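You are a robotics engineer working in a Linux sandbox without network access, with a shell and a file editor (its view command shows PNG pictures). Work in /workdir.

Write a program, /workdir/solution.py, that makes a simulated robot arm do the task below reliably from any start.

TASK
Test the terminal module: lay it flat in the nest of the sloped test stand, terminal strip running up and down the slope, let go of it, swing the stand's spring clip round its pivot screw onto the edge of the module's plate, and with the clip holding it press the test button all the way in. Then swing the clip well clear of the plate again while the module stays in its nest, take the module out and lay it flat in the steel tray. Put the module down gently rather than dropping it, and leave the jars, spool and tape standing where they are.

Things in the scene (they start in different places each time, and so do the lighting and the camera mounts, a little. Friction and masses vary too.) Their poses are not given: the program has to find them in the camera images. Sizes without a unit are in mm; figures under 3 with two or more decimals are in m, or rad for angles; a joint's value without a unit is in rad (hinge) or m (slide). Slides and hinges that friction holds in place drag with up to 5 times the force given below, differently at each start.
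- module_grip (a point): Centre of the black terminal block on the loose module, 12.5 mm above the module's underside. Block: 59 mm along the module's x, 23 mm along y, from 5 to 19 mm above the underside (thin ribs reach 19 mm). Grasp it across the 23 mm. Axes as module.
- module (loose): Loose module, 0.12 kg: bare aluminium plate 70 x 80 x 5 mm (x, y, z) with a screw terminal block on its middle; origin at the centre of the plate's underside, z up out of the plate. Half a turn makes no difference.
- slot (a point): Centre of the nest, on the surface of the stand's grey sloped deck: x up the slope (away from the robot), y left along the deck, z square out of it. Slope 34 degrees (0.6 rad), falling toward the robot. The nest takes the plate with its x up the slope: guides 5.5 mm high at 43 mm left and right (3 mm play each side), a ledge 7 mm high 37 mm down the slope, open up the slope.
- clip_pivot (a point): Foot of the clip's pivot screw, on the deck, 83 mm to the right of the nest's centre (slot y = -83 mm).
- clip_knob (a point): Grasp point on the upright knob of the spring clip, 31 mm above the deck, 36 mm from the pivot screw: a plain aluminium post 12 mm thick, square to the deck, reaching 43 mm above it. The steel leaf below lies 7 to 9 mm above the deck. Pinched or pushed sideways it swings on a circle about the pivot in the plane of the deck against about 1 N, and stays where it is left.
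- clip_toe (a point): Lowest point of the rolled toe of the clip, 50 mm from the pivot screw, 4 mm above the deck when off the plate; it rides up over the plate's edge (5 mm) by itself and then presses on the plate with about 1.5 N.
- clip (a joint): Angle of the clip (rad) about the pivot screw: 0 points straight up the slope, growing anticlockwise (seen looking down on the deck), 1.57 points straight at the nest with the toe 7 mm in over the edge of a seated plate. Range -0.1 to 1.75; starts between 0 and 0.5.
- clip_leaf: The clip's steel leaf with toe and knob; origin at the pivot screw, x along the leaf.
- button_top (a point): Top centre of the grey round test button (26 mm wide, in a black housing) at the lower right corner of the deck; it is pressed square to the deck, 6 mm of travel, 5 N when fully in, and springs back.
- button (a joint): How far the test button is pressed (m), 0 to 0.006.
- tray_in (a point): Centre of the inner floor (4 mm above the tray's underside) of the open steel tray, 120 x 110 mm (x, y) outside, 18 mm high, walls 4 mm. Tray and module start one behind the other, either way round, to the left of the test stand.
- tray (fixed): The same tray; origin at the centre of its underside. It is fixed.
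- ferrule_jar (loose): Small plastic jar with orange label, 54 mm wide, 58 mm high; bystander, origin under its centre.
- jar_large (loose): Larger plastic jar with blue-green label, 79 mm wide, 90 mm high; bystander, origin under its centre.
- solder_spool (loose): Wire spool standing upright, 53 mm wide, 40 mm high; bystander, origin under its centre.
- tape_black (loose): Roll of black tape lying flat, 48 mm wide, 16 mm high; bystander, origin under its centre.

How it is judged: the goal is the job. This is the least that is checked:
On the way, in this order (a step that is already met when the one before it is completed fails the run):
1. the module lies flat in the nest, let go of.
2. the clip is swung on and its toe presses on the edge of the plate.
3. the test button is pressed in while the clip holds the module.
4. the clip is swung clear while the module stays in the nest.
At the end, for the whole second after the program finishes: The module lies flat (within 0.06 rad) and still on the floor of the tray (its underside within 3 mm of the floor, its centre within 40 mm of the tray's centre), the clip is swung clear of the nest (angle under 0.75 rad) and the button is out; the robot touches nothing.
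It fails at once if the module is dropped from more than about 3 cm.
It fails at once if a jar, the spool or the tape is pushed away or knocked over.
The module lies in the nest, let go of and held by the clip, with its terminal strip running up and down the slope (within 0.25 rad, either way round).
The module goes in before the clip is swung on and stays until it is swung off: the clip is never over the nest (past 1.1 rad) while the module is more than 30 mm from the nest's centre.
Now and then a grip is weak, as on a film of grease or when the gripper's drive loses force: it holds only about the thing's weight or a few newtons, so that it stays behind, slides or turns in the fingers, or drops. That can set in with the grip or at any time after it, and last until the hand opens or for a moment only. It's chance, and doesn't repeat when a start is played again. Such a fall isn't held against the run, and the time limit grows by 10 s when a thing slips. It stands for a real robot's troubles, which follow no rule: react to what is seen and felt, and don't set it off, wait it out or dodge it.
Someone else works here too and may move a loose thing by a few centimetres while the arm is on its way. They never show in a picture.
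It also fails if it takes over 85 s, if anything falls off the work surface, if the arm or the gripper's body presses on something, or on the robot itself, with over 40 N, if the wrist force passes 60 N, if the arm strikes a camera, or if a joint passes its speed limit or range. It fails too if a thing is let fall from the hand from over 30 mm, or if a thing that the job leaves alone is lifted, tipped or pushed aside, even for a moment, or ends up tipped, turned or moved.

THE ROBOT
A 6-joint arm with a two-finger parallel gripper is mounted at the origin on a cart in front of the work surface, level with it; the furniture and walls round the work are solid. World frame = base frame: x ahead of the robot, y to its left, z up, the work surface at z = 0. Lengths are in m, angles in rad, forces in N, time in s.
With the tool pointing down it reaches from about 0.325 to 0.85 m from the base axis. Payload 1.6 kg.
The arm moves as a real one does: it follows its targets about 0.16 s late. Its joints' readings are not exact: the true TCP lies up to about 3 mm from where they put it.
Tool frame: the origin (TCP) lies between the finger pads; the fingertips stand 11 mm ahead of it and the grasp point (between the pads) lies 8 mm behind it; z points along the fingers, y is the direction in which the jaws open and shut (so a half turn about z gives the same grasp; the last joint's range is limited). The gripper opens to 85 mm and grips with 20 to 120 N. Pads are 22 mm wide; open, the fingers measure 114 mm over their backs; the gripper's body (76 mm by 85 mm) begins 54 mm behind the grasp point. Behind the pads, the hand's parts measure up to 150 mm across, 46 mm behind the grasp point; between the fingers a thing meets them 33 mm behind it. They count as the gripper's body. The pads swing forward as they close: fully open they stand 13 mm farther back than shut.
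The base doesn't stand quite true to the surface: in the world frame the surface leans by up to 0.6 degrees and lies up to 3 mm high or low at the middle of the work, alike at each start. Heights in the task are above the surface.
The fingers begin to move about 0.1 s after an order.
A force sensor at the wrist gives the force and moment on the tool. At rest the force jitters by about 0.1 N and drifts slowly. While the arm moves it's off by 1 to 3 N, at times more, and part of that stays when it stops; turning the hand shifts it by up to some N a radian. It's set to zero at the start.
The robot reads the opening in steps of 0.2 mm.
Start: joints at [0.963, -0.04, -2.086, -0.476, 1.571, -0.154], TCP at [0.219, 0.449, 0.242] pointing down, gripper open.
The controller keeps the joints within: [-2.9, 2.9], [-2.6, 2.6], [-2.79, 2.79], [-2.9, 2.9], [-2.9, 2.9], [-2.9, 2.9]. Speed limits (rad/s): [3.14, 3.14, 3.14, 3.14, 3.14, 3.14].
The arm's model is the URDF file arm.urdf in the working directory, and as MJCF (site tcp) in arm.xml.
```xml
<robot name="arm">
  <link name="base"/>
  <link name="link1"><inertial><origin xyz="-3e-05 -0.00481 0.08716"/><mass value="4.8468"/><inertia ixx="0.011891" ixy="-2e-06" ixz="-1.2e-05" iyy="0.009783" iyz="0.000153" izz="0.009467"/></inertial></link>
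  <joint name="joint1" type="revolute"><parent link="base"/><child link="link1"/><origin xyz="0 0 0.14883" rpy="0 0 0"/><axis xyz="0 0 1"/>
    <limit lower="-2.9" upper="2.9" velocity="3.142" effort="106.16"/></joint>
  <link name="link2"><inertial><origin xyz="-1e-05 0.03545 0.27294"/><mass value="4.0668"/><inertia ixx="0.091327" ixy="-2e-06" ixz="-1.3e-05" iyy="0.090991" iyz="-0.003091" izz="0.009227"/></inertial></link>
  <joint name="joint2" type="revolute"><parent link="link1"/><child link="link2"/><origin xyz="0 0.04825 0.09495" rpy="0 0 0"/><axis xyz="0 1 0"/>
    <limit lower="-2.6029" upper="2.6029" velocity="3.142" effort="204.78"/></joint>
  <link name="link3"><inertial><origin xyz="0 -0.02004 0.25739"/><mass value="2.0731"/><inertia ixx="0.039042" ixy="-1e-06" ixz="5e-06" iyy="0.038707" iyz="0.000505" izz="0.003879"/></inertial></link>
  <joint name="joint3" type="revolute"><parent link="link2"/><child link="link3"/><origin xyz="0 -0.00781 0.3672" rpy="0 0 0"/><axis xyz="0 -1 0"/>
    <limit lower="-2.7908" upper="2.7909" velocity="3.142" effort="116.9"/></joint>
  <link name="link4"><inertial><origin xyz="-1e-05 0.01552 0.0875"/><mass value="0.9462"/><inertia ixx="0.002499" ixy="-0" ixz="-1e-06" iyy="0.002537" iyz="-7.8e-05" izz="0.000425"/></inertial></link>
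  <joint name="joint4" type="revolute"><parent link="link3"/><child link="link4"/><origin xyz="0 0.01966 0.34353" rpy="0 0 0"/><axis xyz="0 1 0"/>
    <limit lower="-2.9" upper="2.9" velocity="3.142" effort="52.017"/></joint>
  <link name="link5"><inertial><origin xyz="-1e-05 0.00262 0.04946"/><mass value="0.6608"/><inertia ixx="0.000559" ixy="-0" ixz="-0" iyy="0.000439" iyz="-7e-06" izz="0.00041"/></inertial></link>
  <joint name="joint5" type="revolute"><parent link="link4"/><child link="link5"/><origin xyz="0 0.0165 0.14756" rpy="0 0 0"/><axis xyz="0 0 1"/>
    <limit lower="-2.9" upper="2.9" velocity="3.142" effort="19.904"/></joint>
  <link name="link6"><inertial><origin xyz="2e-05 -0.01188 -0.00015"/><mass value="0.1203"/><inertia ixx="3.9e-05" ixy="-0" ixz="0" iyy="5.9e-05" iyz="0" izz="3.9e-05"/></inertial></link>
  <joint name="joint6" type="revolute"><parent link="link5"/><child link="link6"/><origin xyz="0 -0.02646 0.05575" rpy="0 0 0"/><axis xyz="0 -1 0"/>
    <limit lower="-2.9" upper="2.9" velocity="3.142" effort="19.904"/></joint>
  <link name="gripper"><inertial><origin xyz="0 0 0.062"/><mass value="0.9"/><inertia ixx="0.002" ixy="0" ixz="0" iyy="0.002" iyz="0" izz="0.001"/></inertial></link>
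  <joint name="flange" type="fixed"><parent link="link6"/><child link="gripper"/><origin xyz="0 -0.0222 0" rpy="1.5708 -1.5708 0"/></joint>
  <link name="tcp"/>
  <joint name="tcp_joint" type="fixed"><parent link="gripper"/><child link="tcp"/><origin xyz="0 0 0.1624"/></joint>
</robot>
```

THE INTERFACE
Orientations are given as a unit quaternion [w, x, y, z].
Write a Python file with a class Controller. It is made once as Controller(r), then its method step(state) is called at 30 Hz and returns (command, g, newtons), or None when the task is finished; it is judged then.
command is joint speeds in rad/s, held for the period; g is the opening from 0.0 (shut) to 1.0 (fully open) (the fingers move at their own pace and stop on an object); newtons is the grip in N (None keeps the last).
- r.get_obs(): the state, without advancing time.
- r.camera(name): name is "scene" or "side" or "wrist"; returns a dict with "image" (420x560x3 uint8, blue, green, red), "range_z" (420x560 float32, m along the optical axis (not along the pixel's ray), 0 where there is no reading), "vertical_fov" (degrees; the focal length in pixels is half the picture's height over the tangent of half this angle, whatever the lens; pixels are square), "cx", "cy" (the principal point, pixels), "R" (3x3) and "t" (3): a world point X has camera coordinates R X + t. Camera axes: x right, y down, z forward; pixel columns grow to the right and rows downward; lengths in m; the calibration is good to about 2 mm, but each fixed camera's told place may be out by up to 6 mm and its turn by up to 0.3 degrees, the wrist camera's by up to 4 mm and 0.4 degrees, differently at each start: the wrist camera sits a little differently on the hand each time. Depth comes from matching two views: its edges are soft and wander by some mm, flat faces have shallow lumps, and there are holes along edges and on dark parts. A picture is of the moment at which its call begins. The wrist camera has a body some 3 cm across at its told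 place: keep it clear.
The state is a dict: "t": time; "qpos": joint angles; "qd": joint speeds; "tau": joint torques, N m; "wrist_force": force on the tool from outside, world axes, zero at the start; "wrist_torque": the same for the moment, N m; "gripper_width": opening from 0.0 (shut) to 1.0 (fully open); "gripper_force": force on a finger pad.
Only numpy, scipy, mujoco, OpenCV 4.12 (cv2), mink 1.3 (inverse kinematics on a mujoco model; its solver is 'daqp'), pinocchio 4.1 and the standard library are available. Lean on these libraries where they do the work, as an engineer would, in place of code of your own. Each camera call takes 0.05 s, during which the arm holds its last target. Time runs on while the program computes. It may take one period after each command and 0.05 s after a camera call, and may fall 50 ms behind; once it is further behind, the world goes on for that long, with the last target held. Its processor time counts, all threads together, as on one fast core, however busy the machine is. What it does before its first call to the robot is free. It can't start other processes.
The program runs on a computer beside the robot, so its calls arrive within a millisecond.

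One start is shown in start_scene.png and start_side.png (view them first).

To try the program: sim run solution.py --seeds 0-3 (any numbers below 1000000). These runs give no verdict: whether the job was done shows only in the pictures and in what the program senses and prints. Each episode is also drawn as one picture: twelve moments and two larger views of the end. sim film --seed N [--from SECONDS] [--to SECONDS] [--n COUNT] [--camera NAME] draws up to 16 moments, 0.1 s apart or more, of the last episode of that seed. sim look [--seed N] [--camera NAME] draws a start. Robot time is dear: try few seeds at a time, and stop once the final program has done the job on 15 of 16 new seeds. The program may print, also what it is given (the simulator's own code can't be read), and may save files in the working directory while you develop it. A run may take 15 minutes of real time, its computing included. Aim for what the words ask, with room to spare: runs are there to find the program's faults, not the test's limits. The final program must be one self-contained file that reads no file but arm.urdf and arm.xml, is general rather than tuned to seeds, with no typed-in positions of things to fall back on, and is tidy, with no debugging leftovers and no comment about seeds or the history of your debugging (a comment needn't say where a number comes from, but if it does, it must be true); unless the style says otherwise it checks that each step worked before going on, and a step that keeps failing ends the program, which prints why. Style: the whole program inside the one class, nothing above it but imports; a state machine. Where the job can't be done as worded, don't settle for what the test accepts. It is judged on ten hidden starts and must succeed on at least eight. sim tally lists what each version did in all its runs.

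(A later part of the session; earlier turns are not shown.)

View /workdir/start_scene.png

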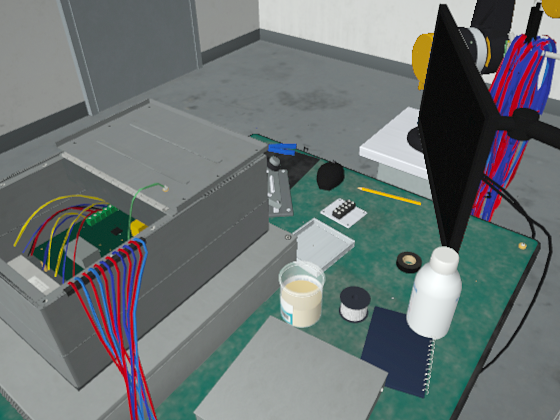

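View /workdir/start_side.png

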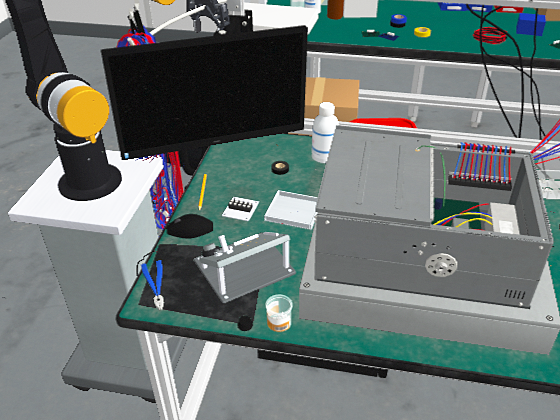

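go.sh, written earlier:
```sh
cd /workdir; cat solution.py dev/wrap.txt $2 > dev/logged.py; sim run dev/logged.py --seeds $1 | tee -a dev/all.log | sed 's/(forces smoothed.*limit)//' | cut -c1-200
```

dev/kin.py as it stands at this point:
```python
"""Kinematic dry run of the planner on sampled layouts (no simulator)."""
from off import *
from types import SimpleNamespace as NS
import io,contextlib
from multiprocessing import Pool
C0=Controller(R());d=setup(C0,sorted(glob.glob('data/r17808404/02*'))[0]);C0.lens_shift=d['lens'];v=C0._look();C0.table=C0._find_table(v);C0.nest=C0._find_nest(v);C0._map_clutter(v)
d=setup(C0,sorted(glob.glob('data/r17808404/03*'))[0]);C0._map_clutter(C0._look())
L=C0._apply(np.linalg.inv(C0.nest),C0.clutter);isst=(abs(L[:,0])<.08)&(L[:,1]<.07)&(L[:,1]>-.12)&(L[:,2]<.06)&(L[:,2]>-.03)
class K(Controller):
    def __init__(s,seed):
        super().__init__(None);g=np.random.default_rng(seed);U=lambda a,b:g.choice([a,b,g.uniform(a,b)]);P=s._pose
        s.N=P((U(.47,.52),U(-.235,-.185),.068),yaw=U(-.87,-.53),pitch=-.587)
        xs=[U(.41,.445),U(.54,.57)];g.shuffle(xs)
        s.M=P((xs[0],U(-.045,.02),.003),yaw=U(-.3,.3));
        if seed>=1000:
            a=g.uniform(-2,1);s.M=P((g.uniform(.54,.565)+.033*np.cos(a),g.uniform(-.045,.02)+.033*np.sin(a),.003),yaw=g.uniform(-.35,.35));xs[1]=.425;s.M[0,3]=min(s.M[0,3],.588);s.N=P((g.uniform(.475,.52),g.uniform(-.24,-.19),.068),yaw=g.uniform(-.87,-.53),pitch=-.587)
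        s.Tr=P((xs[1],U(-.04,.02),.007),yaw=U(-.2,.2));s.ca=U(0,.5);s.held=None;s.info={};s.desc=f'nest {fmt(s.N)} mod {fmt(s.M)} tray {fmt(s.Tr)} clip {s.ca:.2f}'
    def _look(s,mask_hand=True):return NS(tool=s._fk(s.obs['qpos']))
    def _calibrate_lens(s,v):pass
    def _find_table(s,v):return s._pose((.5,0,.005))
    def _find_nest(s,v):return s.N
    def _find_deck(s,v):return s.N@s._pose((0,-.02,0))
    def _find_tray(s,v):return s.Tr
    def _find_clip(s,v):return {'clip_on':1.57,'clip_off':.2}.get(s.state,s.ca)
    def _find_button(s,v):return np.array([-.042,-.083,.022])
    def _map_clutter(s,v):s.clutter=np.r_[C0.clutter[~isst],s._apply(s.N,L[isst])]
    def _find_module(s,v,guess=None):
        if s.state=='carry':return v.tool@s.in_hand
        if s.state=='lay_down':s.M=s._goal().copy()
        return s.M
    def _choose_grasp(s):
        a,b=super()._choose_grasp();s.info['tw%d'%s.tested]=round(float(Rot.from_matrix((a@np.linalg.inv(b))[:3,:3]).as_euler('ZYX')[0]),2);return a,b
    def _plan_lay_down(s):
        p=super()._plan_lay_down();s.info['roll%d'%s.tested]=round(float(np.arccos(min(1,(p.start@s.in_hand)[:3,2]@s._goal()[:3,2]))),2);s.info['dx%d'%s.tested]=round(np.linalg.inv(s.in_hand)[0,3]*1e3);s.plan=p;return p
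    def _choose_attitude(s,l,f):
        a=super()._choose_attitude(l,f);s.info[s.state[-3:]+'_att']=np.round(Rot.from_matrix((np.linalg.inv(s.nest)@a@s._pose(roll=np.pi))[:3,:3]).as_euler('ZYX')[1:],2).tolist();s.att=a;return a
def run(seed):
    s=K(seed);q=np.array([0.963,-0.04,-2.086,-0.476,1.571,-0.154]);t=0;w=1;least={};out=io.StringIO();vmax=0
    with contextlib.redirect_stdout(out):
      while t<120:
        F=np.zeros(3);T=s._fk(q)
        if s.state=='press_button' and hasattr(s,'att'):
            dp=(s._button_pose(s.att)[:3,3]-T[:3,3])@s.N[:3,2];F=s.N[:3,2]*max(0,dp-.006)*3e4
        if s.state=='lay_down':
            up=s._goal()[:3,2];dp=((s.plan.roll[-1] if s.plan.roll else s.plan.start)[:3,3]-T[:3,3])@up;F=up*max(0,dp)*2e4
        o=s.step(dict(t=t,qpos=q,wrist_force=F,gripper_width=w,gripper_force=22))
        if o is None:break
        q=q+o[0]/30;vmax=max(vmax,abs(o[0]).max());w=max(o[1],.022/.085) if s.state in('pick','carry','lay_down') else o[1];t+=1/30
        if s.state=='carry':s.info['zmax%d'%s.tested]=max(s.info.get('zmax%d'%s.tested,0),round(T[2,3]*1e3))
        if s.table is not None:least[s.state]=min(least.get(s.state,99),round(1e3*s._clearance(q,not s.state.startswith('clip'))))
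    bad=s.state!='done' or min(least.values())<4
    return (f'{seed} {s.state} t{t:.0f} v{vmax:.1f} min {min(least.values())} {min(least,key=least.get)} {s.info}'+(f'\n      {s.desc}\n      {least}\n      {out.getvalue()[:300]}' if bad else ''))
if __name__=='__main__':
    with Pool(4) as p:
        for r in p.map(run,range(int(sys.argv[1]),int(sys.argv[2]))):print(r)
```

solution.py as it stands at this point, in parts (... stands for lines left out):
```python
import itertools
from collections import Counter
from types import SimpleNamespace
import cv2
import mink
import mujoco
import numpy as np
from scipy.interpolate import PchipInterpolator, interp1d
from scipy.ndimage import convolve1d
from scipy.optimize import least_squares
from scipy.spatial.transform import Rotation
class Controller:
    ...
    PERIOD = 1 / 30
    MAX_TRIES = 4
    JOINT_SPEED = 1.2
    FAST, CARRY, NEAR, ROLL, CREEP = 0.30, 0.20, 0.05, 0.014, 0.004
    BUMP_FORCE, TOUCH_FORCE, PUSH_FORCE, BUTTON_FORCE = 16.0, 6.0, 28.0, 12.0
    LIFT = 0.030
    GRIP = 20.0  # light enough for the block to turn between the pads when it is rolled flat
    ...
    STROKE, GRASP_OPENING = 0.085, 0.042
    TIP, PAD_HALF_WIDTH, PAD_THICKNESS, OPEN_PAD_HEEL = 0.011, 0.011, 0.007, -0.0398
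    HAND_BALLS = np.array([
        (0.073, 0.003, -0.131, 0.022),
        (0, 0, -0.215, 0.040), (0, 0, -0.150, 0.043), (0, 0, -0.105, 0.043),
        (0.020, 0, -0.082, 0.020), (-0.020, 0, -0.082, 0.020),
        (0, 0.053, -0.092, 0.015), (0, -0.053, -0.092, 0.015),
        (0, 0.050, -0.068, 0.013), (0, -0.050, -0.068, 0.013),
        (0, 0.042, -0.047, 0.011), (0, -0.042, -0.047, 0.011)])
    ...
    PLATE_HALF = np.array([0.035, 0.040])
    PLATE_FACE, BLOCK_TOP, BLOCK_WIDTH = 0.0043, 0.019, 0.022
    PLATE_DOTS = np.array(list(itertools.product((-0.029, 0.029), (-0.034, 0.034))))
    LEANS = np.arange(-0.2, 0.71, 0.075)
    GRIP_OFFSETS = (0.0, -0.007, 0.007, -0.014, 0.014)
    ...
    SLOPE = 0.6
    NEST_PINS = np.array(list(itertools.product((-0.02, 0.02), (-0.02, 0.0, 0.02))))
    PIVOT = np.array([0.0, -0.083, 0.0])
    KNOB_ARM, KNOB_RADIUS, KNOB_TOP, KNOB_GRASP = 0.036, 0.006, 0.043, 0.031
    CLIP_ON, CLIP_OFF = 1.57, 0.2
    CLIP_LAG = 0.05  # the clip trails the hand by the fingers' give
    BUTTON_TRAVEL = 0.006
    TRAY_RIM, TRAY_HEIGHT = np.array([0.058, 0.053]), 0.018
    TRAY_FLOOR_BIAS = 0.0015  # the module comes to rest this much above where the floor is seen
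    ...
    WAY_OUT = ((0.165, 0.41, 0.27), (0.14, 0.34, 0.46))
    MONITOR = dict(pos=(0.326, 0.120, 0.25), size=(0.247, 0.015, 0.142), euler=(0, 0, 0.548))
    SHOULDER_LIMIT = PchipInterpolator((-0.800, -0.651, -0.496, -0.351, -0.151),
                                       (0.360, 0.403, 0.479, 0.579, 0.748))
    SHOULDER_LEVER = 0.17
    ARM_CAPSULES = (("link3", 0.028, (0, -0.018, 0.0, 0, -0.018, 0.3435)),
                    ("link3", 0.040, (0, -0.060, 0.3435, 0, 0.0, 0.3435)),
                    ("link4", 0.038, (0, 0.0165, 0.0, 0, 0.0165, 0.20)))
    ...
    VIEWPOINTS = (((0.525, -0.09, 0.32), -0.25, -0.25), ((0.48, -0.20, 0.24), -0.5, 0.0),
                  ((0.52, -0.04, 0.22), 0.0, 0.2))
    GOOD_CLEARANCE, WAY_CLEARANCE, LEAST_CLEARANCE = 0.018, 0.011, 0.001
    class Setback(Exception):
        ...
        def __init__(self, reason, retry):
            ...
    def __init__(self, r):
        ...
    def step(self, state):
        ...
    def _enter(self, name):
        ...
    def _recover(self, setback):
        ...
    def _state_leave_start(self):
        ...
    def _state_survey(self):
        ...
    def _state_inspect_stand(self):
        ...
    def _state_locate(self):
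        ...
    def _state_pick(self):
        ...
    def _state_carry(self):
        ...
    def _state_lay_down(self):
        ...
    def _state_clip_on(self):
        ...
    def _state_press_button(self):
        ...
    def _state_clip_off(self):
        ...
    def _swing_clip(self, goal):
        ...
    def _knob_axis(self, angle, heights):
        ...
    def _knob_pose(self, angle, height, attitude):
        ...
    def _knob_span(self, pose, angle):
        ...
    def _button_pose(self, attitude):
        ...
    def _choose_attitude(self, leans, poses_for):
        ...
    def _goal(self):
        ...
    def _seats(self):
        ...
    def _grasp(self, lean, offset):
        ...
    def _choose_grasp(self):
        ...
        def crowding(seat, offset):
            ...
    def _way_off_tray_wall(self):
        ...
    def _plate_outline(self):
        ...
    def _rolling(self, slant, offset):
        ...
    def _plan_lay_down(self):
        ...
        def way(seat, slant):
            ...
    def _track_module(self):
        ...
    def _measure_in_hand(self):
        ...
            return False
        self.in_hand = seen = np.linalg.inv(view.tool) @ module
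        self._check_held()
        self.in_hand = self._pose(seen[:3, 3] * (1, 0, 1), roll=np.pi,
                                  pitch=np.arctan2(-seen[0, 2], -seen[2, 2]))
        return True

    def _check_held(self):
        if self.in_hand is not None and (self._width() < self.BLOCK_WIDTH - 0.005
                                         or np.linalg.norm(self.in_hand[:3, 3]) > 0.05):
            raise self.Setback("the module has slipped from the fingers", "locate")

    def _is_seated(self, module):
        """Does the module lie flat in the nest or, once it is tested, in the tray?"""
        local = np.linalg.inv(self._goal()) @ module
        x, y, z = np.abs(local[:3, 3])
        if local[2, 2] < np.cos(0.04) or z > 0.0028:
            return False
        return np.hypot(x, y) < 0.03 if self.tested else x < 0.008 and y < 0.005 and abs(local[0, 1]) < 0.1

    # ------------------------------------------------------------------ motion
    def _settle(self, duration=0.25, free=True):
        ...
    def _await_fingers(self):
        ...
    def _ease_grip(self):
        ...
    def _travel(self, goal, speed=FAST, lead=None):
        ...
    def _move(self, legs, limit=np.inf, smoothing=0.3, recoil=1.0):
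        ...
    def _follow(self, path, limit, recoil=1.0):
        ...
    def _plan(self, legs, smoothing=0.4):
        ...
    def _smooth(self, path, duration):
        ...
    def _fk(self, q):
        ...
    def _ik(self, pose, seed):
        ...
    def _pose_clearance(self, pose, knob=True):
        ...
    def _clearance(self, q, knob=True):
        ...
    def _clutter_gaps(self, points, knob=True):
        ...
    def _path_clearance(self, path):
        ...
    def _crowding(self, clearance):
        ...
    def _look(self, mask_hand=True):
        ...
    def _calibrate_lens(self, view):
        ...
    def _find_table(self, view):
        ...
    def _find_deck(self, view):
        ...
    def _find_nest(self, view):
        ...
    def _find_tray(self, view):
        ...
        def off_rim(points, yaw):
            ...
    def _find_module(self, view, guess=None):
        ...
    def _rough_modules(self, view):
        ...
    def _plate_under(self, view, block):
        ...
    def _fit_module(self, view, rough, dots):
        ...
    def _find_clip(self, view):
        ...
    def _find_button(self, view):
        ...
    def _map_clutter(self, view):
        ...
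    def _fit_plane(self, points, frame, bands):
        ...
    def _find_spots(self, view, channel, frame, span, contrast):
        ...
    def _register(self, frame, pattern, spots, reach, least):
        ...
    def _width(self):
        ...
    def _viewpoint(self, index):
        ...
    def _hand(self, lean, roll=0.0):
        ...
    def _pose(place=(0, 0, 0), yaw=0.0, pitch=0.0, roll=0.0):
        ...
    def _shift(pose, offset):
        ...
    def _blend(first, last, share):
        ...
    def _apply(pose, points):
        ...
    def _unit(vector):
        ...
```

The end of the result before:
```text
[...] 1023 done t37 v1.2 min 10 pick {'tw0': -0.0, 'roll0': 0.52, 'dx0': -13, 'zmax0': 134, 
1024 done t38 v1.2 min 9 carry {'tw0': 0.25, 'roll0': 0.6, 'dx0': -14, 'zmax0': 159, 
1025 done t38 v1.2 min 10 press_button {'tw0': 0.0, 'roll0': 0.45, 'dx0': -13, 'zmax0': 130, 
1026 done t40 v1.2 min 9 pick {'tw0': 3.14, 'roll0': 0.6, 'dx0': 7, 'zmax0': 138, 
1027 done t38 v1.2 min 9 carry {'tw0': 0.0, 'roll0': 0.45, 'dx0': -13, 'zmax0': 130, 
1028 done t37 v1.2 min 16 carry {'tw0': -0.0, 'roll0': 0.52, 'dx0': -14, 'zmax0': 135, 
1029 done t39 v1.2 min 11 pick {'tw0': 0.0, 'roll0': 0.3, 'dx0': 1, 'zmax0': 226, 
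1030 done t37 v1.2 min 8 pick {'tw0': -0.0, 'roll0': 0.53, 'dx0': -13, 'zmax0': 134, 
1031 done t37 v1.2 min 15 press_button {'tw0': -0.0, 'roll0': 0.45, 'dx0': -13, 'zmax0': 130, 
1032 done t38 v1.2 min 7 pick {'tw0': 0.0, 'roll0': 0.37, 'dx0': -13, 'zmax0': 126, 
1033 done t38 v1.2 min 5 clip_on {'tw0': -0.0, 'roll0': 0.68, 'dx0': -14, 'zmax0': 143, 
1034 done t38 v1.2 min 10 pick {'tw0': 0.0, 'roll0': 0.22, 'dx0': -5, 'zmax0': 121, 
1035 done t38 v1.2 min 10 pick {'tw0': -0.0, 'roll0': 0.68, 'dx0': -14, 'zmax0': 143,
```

```bash
cd /workdir; python - <<'E'
s=open('solution.py').read()
def between(a,b,new):
    global s
    i=s.index(a);j=s.index(b,i);s=s[:i]+new+s[j:]
between("    def _check_held","    def _is_seated",'''    def _check_held(self):
        """While holding the module, the jaws must be apart and the fingertips on its block."""
        if self.in_hand is None:
            return
        tips = self._apply(np.linalg.inv(self.in_hand), np.array([0, 0, self.TIP]))
        if self._width() < self.BLOCK_WIDTH - 0.005 or np.any(np.abs(tips) > (0.04, 0.01, 0.028)):
            raise self.Setback("the module has slipped from the fingers", "locate")

''')
open('solution.py','w').write(s)
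k=open('dev/kin.py').read()
k=k.replace("        if s.state=='carry':return v.tool@s.in_hand\n        if s.state=='lay_down':s.M=s._goal().copy()\n","        if s.state=='lay_down':\n            s.M=v.tool@s.in_hand\n            if (np.linalg.inv(s._goal())@s.M)[2,3]<.01:s.M=s.plan.seat.copy()\n")
open('dev/kin.py','w').write(k)
E
OMP_NUM_THREADS=1 python dev/kin.py 1024 1028 | cut -c1-200; bash dev/go.sh 23-24 | grep -v -E "attitude|leave_start|printed|drawn"; bash dev/go.sh 27-30 | grep -v -E "attitude|leave_start|printed|drawn"
```

```text
1024 done t46 v1.2 min 9 carry {'tw0': 0.25, 'roll0': 0.6, 'dx0': -14, 'zmax0': 159, '_on_att': [0.55, -0.0], 'ton_att': [0.65, -0.0], 'off_att': [0.55, -0.0], 'tw1': 0.0, 'roll1': 0.0, 'dx1': 4, 'zma
1025 done t45 v1.2 min 10 press_button {'tw0': 0.0, 'roll0': 0.45, 'dx0': -13, 'zmax0': 130, '_on_att': [0.55, -0.0], 'ton_att': [0.75, -0.0], 'off_att': [0.55, -0.0], 'tw1': 0.0, 'roll1': 0.0, 'dx1':
1026 done t48 v1.2 min 9 pick {'tw0': 3.14, 'roll0': 0.6, 'dx0': 7, 'zmax0': 138, '_on_att': [0.55, -0.0], 'ton_att': [0.75, -0.0], 'off_att': [0.55, -0.0], 'tw1': 0.0, 'roll1': 0.0, 'dx1': 4, 'zmax1'
1027 done t45 v1.2 min 9 carry {'tw0': 0.0, 'roll0': 0.45, 'dx0': -13, 'zmax0': 130, '_on_att': [0.55, -0.0], 'ton_att': [0.65, -0.0], 'off_att': [0.55, -0.0], 'tw1': -0.0, 'roll1': 0.0, 'dx1': 3, 'zm
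seed 23: ran (55.48 s, 1.34 s of it while the program computed)
  peaks : {'wrist_N': 17.98, 'joint_speed': 0.37}; upsets: ['module was moved 27 mm at 6.2 s']
    /workdir/data/rqa2s7v5x
    3.8 survey [clr 1000 Fmax 4] lens [-0.4 -2.1  2.1] tray [433.3   5.5   8.8] [-0.035, 0.016, -0.0] mod [555.7 -15.7   2.5] [-0.189, 0.009, 0.0]
    5.6 inspect_stand [clr 36 Fmax 7] nest [ 510.4 -210.7   67.7] [-0.802, -0.584, -0.007] clip 0.23 btn [-42.1 -83.5  21.9]
    10.3 pick [clr 12 Fmax 11] tool in module [-13.    0.   21.1] [0.0, 0.175, 3.142] w 22.1
    13.9 carry [clr 18 Fmax 11] tool in module [-13.    0.   21.1] [0.0, 0.175, 3.142] w 22.1
    19.9 lay_down [clr 12 Fmax 18] in goal [1.3 0.8 0.1] [0.002, -0.002, -0.0]
    20.2 locate [clr 34 Fmax 6] in goal [-1.7  1.   0.1] [-0.001, -0.002, -0.0]
    25.6 clip_on [clr 16 Fmax 13] clip 1.55
    33.0 press_button [clr 13 Fmax 19] 
    39.6 clip_off [clr 16 Fmax 15] clip 0.17
    39.9 locate [clr 39 Fmax 5] in goal [  82.7 -211.    59. ] [-0.774, -0.595, 0.004]
    43.0 pick [clr 13 Fmax 9] tool in module [ 3.2  0.  22.9] [0.0, 0.625, 3.142] w 22.1
    43.5 s, carry: the module has slipped from the fingers; going on with locate
    43.5 carry [clr 13 Fmax 9] tool in module [ 3.2  0.  22.9] [0.0, 0.625, 3.142] w 15.4
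    45.1 locate [clr 19 Fmax 6] in goal [  82.7 -212.    59.4] [-0.775, -0.598, 0.005]
    47.9 pick [clr 13 Fmax 9] tool in module [ 3.2  0.  22.9] [0.0, 0.625, 3.142] w 22.1
    49.8 carry [clr 13 Fmax 9] tool in module [ 3.2  0.  22.9] [0.0, 0.625, 3.142] w 22.1
    53.4 lay_down [clr 38 Fmax 9] in goal [ 0.5 -0.  -0.2] [0.001, -0.006, -0.0]
    54.2 s: the module is tested and lies in the tray
    54.2 locate [clr 50 Fmax 6] in goal [ 0.2 -0.  -0.2] [0.004, -0.001, 0.004]
seed 24: ran (15.97 s, 0.67 s of it while the program computed)
  peaks : {'wrist_N': 57.85, 'joint_speed': 0.37}; upsets: ['module was moved 35 mm at 6.5 s']
    /workdir/data/rduw9l0fo
    3.8 survey [clr 1000 Fmax 2] lens [ 2.8  2.7 -1.5] tray [432.7 -10.7   8.3] [-0.005, 0.01, 0.003] mod [557.9   6.6   2.6] [-0.276, 0.008, 0.005]
    5.6 inspect_stand [clr 36 Fmax 4] nest [ 489.2 -221.7   67.6] [-0.684, -0.59, 0.002] clip 0.04 btn [-42.2 -84.1  21.7]
    10.5 pick [clr 14 Fmax 18] tool in module [-5.6  0.  21. ] [0.0, 0.25, 3.142] w 22.1
    11.5 s, carry: the hand met something on its way; going on with carry
    11.5 carry [clr 17 Fmax 60] tool in module [-5.6  0.  21. ] [0.0, 0.25, 3.142] w 22.1
    12.5 s, carry: the hand met something on its way; going on with carry
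    12.5 carry [clr 16 Fmax 62] tool in module [-5.6  0.  21. ] [0.0, 0.25, 3.142] w 22.1
    13.6 s, carry: the hand met something on its way; going on with carry
    13.6 carry [clr 15 Fmax 53] tool in module [-5.6  0.  21. ] [0.0, 0.25, 3.142] w 22.1
    14.7 s, carry: the hand met something on its way; giving up
    14.7 carry [clr 15 Fmax 56] tool in module [-5.6  0.  21. ] [0.0, 0.25, 3.142] w 22.1
2 run
seed 27: ran (22.33 s, 0.75 s of it while the program computed)
  peaks : {'wrist_N': 26.66, 'joint_speed': 0.37}; upsets: ['module was moved 32 mm at 6.4 s']
    /workdir/data/r5d0qgnpm
    3.8 survey [clr 1000 Fmax 3] lens [-2.3 -0.  -2.1] tray [441.6   0.2   8.4] [-0.062, 0.01, -0.004] mod [548.5  11.1   2.7] [-0.199, 0.008, -0.005]
    5.6 inspect_stand [clr 31 Fmax 4] nest [ 509.8 -228.3   67.3] [-0.736, -0.59, -0.008] clip 0.42 btn [-42.1 -83.7  21.6]
    10.8 s, pick: no firm grip on the block; going on with locate
    10.8 pick [clr 15 Fmax 29] 
    11.0 locate [clr 25 Fmax 3] in goal [-141.2  190.9   19.2] [0.626, 0.495, 0.338]
    14.2 s, pick: no firm grip on the block; going on with locate
    14.2 pick [clr 24 Fmax 30] 
    14.5 locate [clr 25 Fmax 3] in goal [-141.4  190.5   19.5] [0.627, 0.499, 0.337]
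    17.6 s, pick: no firm grip on the block; going on with locate
    17.6 pick [clr 24 Fmax 29] 
    17.9 locate [clr 25 Fmax 3] in goal [-141.5  190.    19.4] [0.627, 0.497, 0.337]
    21.0 s, pick: no firm grip on the block; giving up
    21.0 pick [clr 24 Fmax 29] 
seed 28: ran (47.08 s, 0.57 s of it while the program computed)
  peaks : {'wrist_N': 17.01, 'joint_speed': 0.37}
    /workdir/data/r65kojvsc
    3.8 survey [clr 1000 Fmax 2] lens [ 1.7  1.5 -1.7] tray [421.6 -27.2   8.4] [0.084, 0.008, -0.002] mod [554.9   2.2   3.1] [0.327, 0.006, -0.002]
    5.5 inspect_stand [clr 38 Fmax 4] nest [ 520.3 -198.7   67.4] [-0.825, -0.593, -0.007] clip 0.05 btn [-42.3 -84.   21.5]
    9.1 pick [clr 10 Fmax 4] tool in module [-12.2   0.   21.4] [0.0, 0.325, 3.142] w 22.1
    11.0 carry [clr 16 Fmax 5] tool in module [-12.2   0.   21.4] [0.0, 0.325, 3.142] w 22.1
    16.5 lay_down [clr 14 Fmax 15] in goal [2.5 0.2 0.9] [-0.0, -0.002, 0.001]
    16.8 locate [clr 37 Fmax 2] in goal [-1.7 -0.1  0.9] [-0.001, -0.002, 0.001]
    22.4 clip_on [clr 17 Fmax 6] clip 1.55
    29.7 press_button [clr 15 Fmax 18] 
    36.3 clip_off [clr 17 Fmax 14] clip 0.16
    36.6 locate [clr 41 Fmax 1] in goal [  82.9 -176.7   58.8] [-0.913, -0.594, 0.0]
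    39.7 pick [clr 14 Fmax 8] tool in module [ 3.2  0.  22.9] [0.0, 0.625, 3.142] w 22.1
    41.4 carry [clr 14 Fmax 7] tool in module [ 3.2  0.  22.9] [0.0, 0.625, 3.142] w 22.1
    45.0 lay_down [clr 47 Fmax 8] in goal [ 0.5 -0.2 -0.1] [0.001, -0.007, -0.001]
    45.8 s: the module is tested and lies in the tray
    45.8 locate [clr 57 Fmax 2] in goal [ 0.7  0.  -0. ] [0.005, -0.005, 0.009]
seed 29: ran (52.1 s, 0.88 s of it while the program computed)
  peaks : {'wrist_N': 17.64, 'joint_speed': 0.38}
    /workdir/data/rug8yqc5s
    3.8 survey [clr 1000 Fmax 5] lens [-0.5 -3.2  0.3] tray [421.8 -44.4   7.8] [0.051, 0.011, 0.002] mod [543.2 -29.    2.1] [-0.068, 0.007, 0.003]
    5.6 inspect_stand [clr 43 Fmax 9] nest [ 474.8 -217.2   67.4] [-0.752, -0.589, -0.001] clip 0.40 btn [-42.3 -83.6  22.1]
    9.2 pick [clr 15 Fmax 7] tool in module [-13.    0.   21.1] [0.0, 0.175, 3.142] w 22.1
    11.3 carry [clr 15 Fmax 7] tool in module [-13.    0.   21.1] [0.0, 0.175, 3.142] w 22.1
    17.3 lay_down [clr 17 Fmax 17] in goal [2.3 0.1 0.4] [-0.0, -0.0, -0.0]
    17.6 locate [clr 41 Fmax 6] in goal [-1.4  0.5  0.3] [-0.002, -0.0, 0.001]
    22.9 clip_on [clr 16 Fmax 11] clip 1.52
    30.1 press_button [clr 17 Fmax 17] 
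    36.6 clip_off [clr 14 Fmax 13] clip 0.21
    36.9 locate [clr 46 Fmax 5] in goal [  41.9 -173.2   59.7] [-0.807, -0.597, 0.003]
    40.0 pick [clr 18 Fmax 10] tool in module [ 3.2  0.  22.9] [0.0, 0.625, 3.142] w 22.1
    40.5 s, carry: the module has slipped from the fingers; going on with locate
    40.5 carry [clr 18 Fmax 10] tool in module [ 3.2  0.  22.9] [0.0, 0.625, 3.142] w 16.9
    42.0 locate [clr 25 Fmax 6] in goal [  42.8 -173.9   60. ] [-0.809, -0.601, 0.007]
    44.9 pick [clr 18 Fmax 10] tool in module [ 3.2  0.  22.9] [0.0, 0.625, 3.142] w 22.1
    46.5 carry [clr 18 Fmax 9] tool in module [ 3.2  0.  22.9] [0.0, 0.625, 3.142] w 22.1
    50.0 lay_down [clr 44 Fmax 8] in goal [ 0.6 -0.2  0.3] [0.002, -0.0, -0.0]
    50.8 s: the module is tested and lies in the tray
    50.8 locate [clr 57 Fmax 6] in goal [0.4 0.6 0.3] [0.003, -0.002, 0.014]
seed 30: ran (47.85 s, 0.75 s of it while the program computed)
  peaks : {'wrist_N': 16.84, 'joint_speed': 0.38}
    /workdir/data/r34xweqf0
    3.8 survey [clr 1000 Fmax 2] lens [-0.2 -2.3 -2.5] tray [552.4  -8.1   9. ] [0.044, 0.004, 0.005] mod [439.1   7.6   4.6] [-0.261, 0.003, 0.0]
    5.7 inspect_stand [clr 38 Fmax 5] nest [ 484.  -220.4   68. ] [-0.662, -0.593, 0.003] clip 0.19 btn [-42.3 -83.5  21.9]
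    9.4 pick [clr 31 Fmax 5] tool in module [ 3.5  0.  23. ] [0.0, 0.7, 3.142] w 21.9
    11.3 carry [clr 31 Fmax 5] tool in module [ 3.5  0.  23. ] [0.0, 0.7, 3.142] w 21.9
    15.4 lay_down [clr 16 Fmax 13] in goal [2.5 0.2 0.5] [-0.0, -0.002, 0.001]
    15.7 locate [clr 38 Fmax 2] in goal [-2.1  0.7  0.6] [-0.002, -0.001, 0.003]
    21.1 clip_on [clr 15 Fmax 7] clip 1.53
    28.5 press_button [clr 12 Fmax 16] 
    35.0 clip_off [clr 16 Fmax 17] clip 0.22
    35.3 locate [clr 39 Fmax 1] in goal [ -79.4 -206.6   59.1] [-0.709, -0.601, 0.007]
    38.4 pick [clr 16 Fmax 9] tool in module [ 3.2  0.  22.9] [0.0, 0.625, 3.142] w 22.1
    40.5 carry [clr 14 Fmax 9] tool in module [ 3.2  0.  22.9] [0.0, 0.625, 3.142] w 22.1
    45.8 lay_down [clr 18 Fmax 10] in goal [ 0.8 -0.4 -1.5] [0.0, 0.0, -0.001]
    46.5 s: the module is tested and lies in the tray
    46.5 locate [clr 24 Fmax 3] in goal [ 1.   0.1 -1.3] [0.001, -0.002, 0.008]
4 run
```

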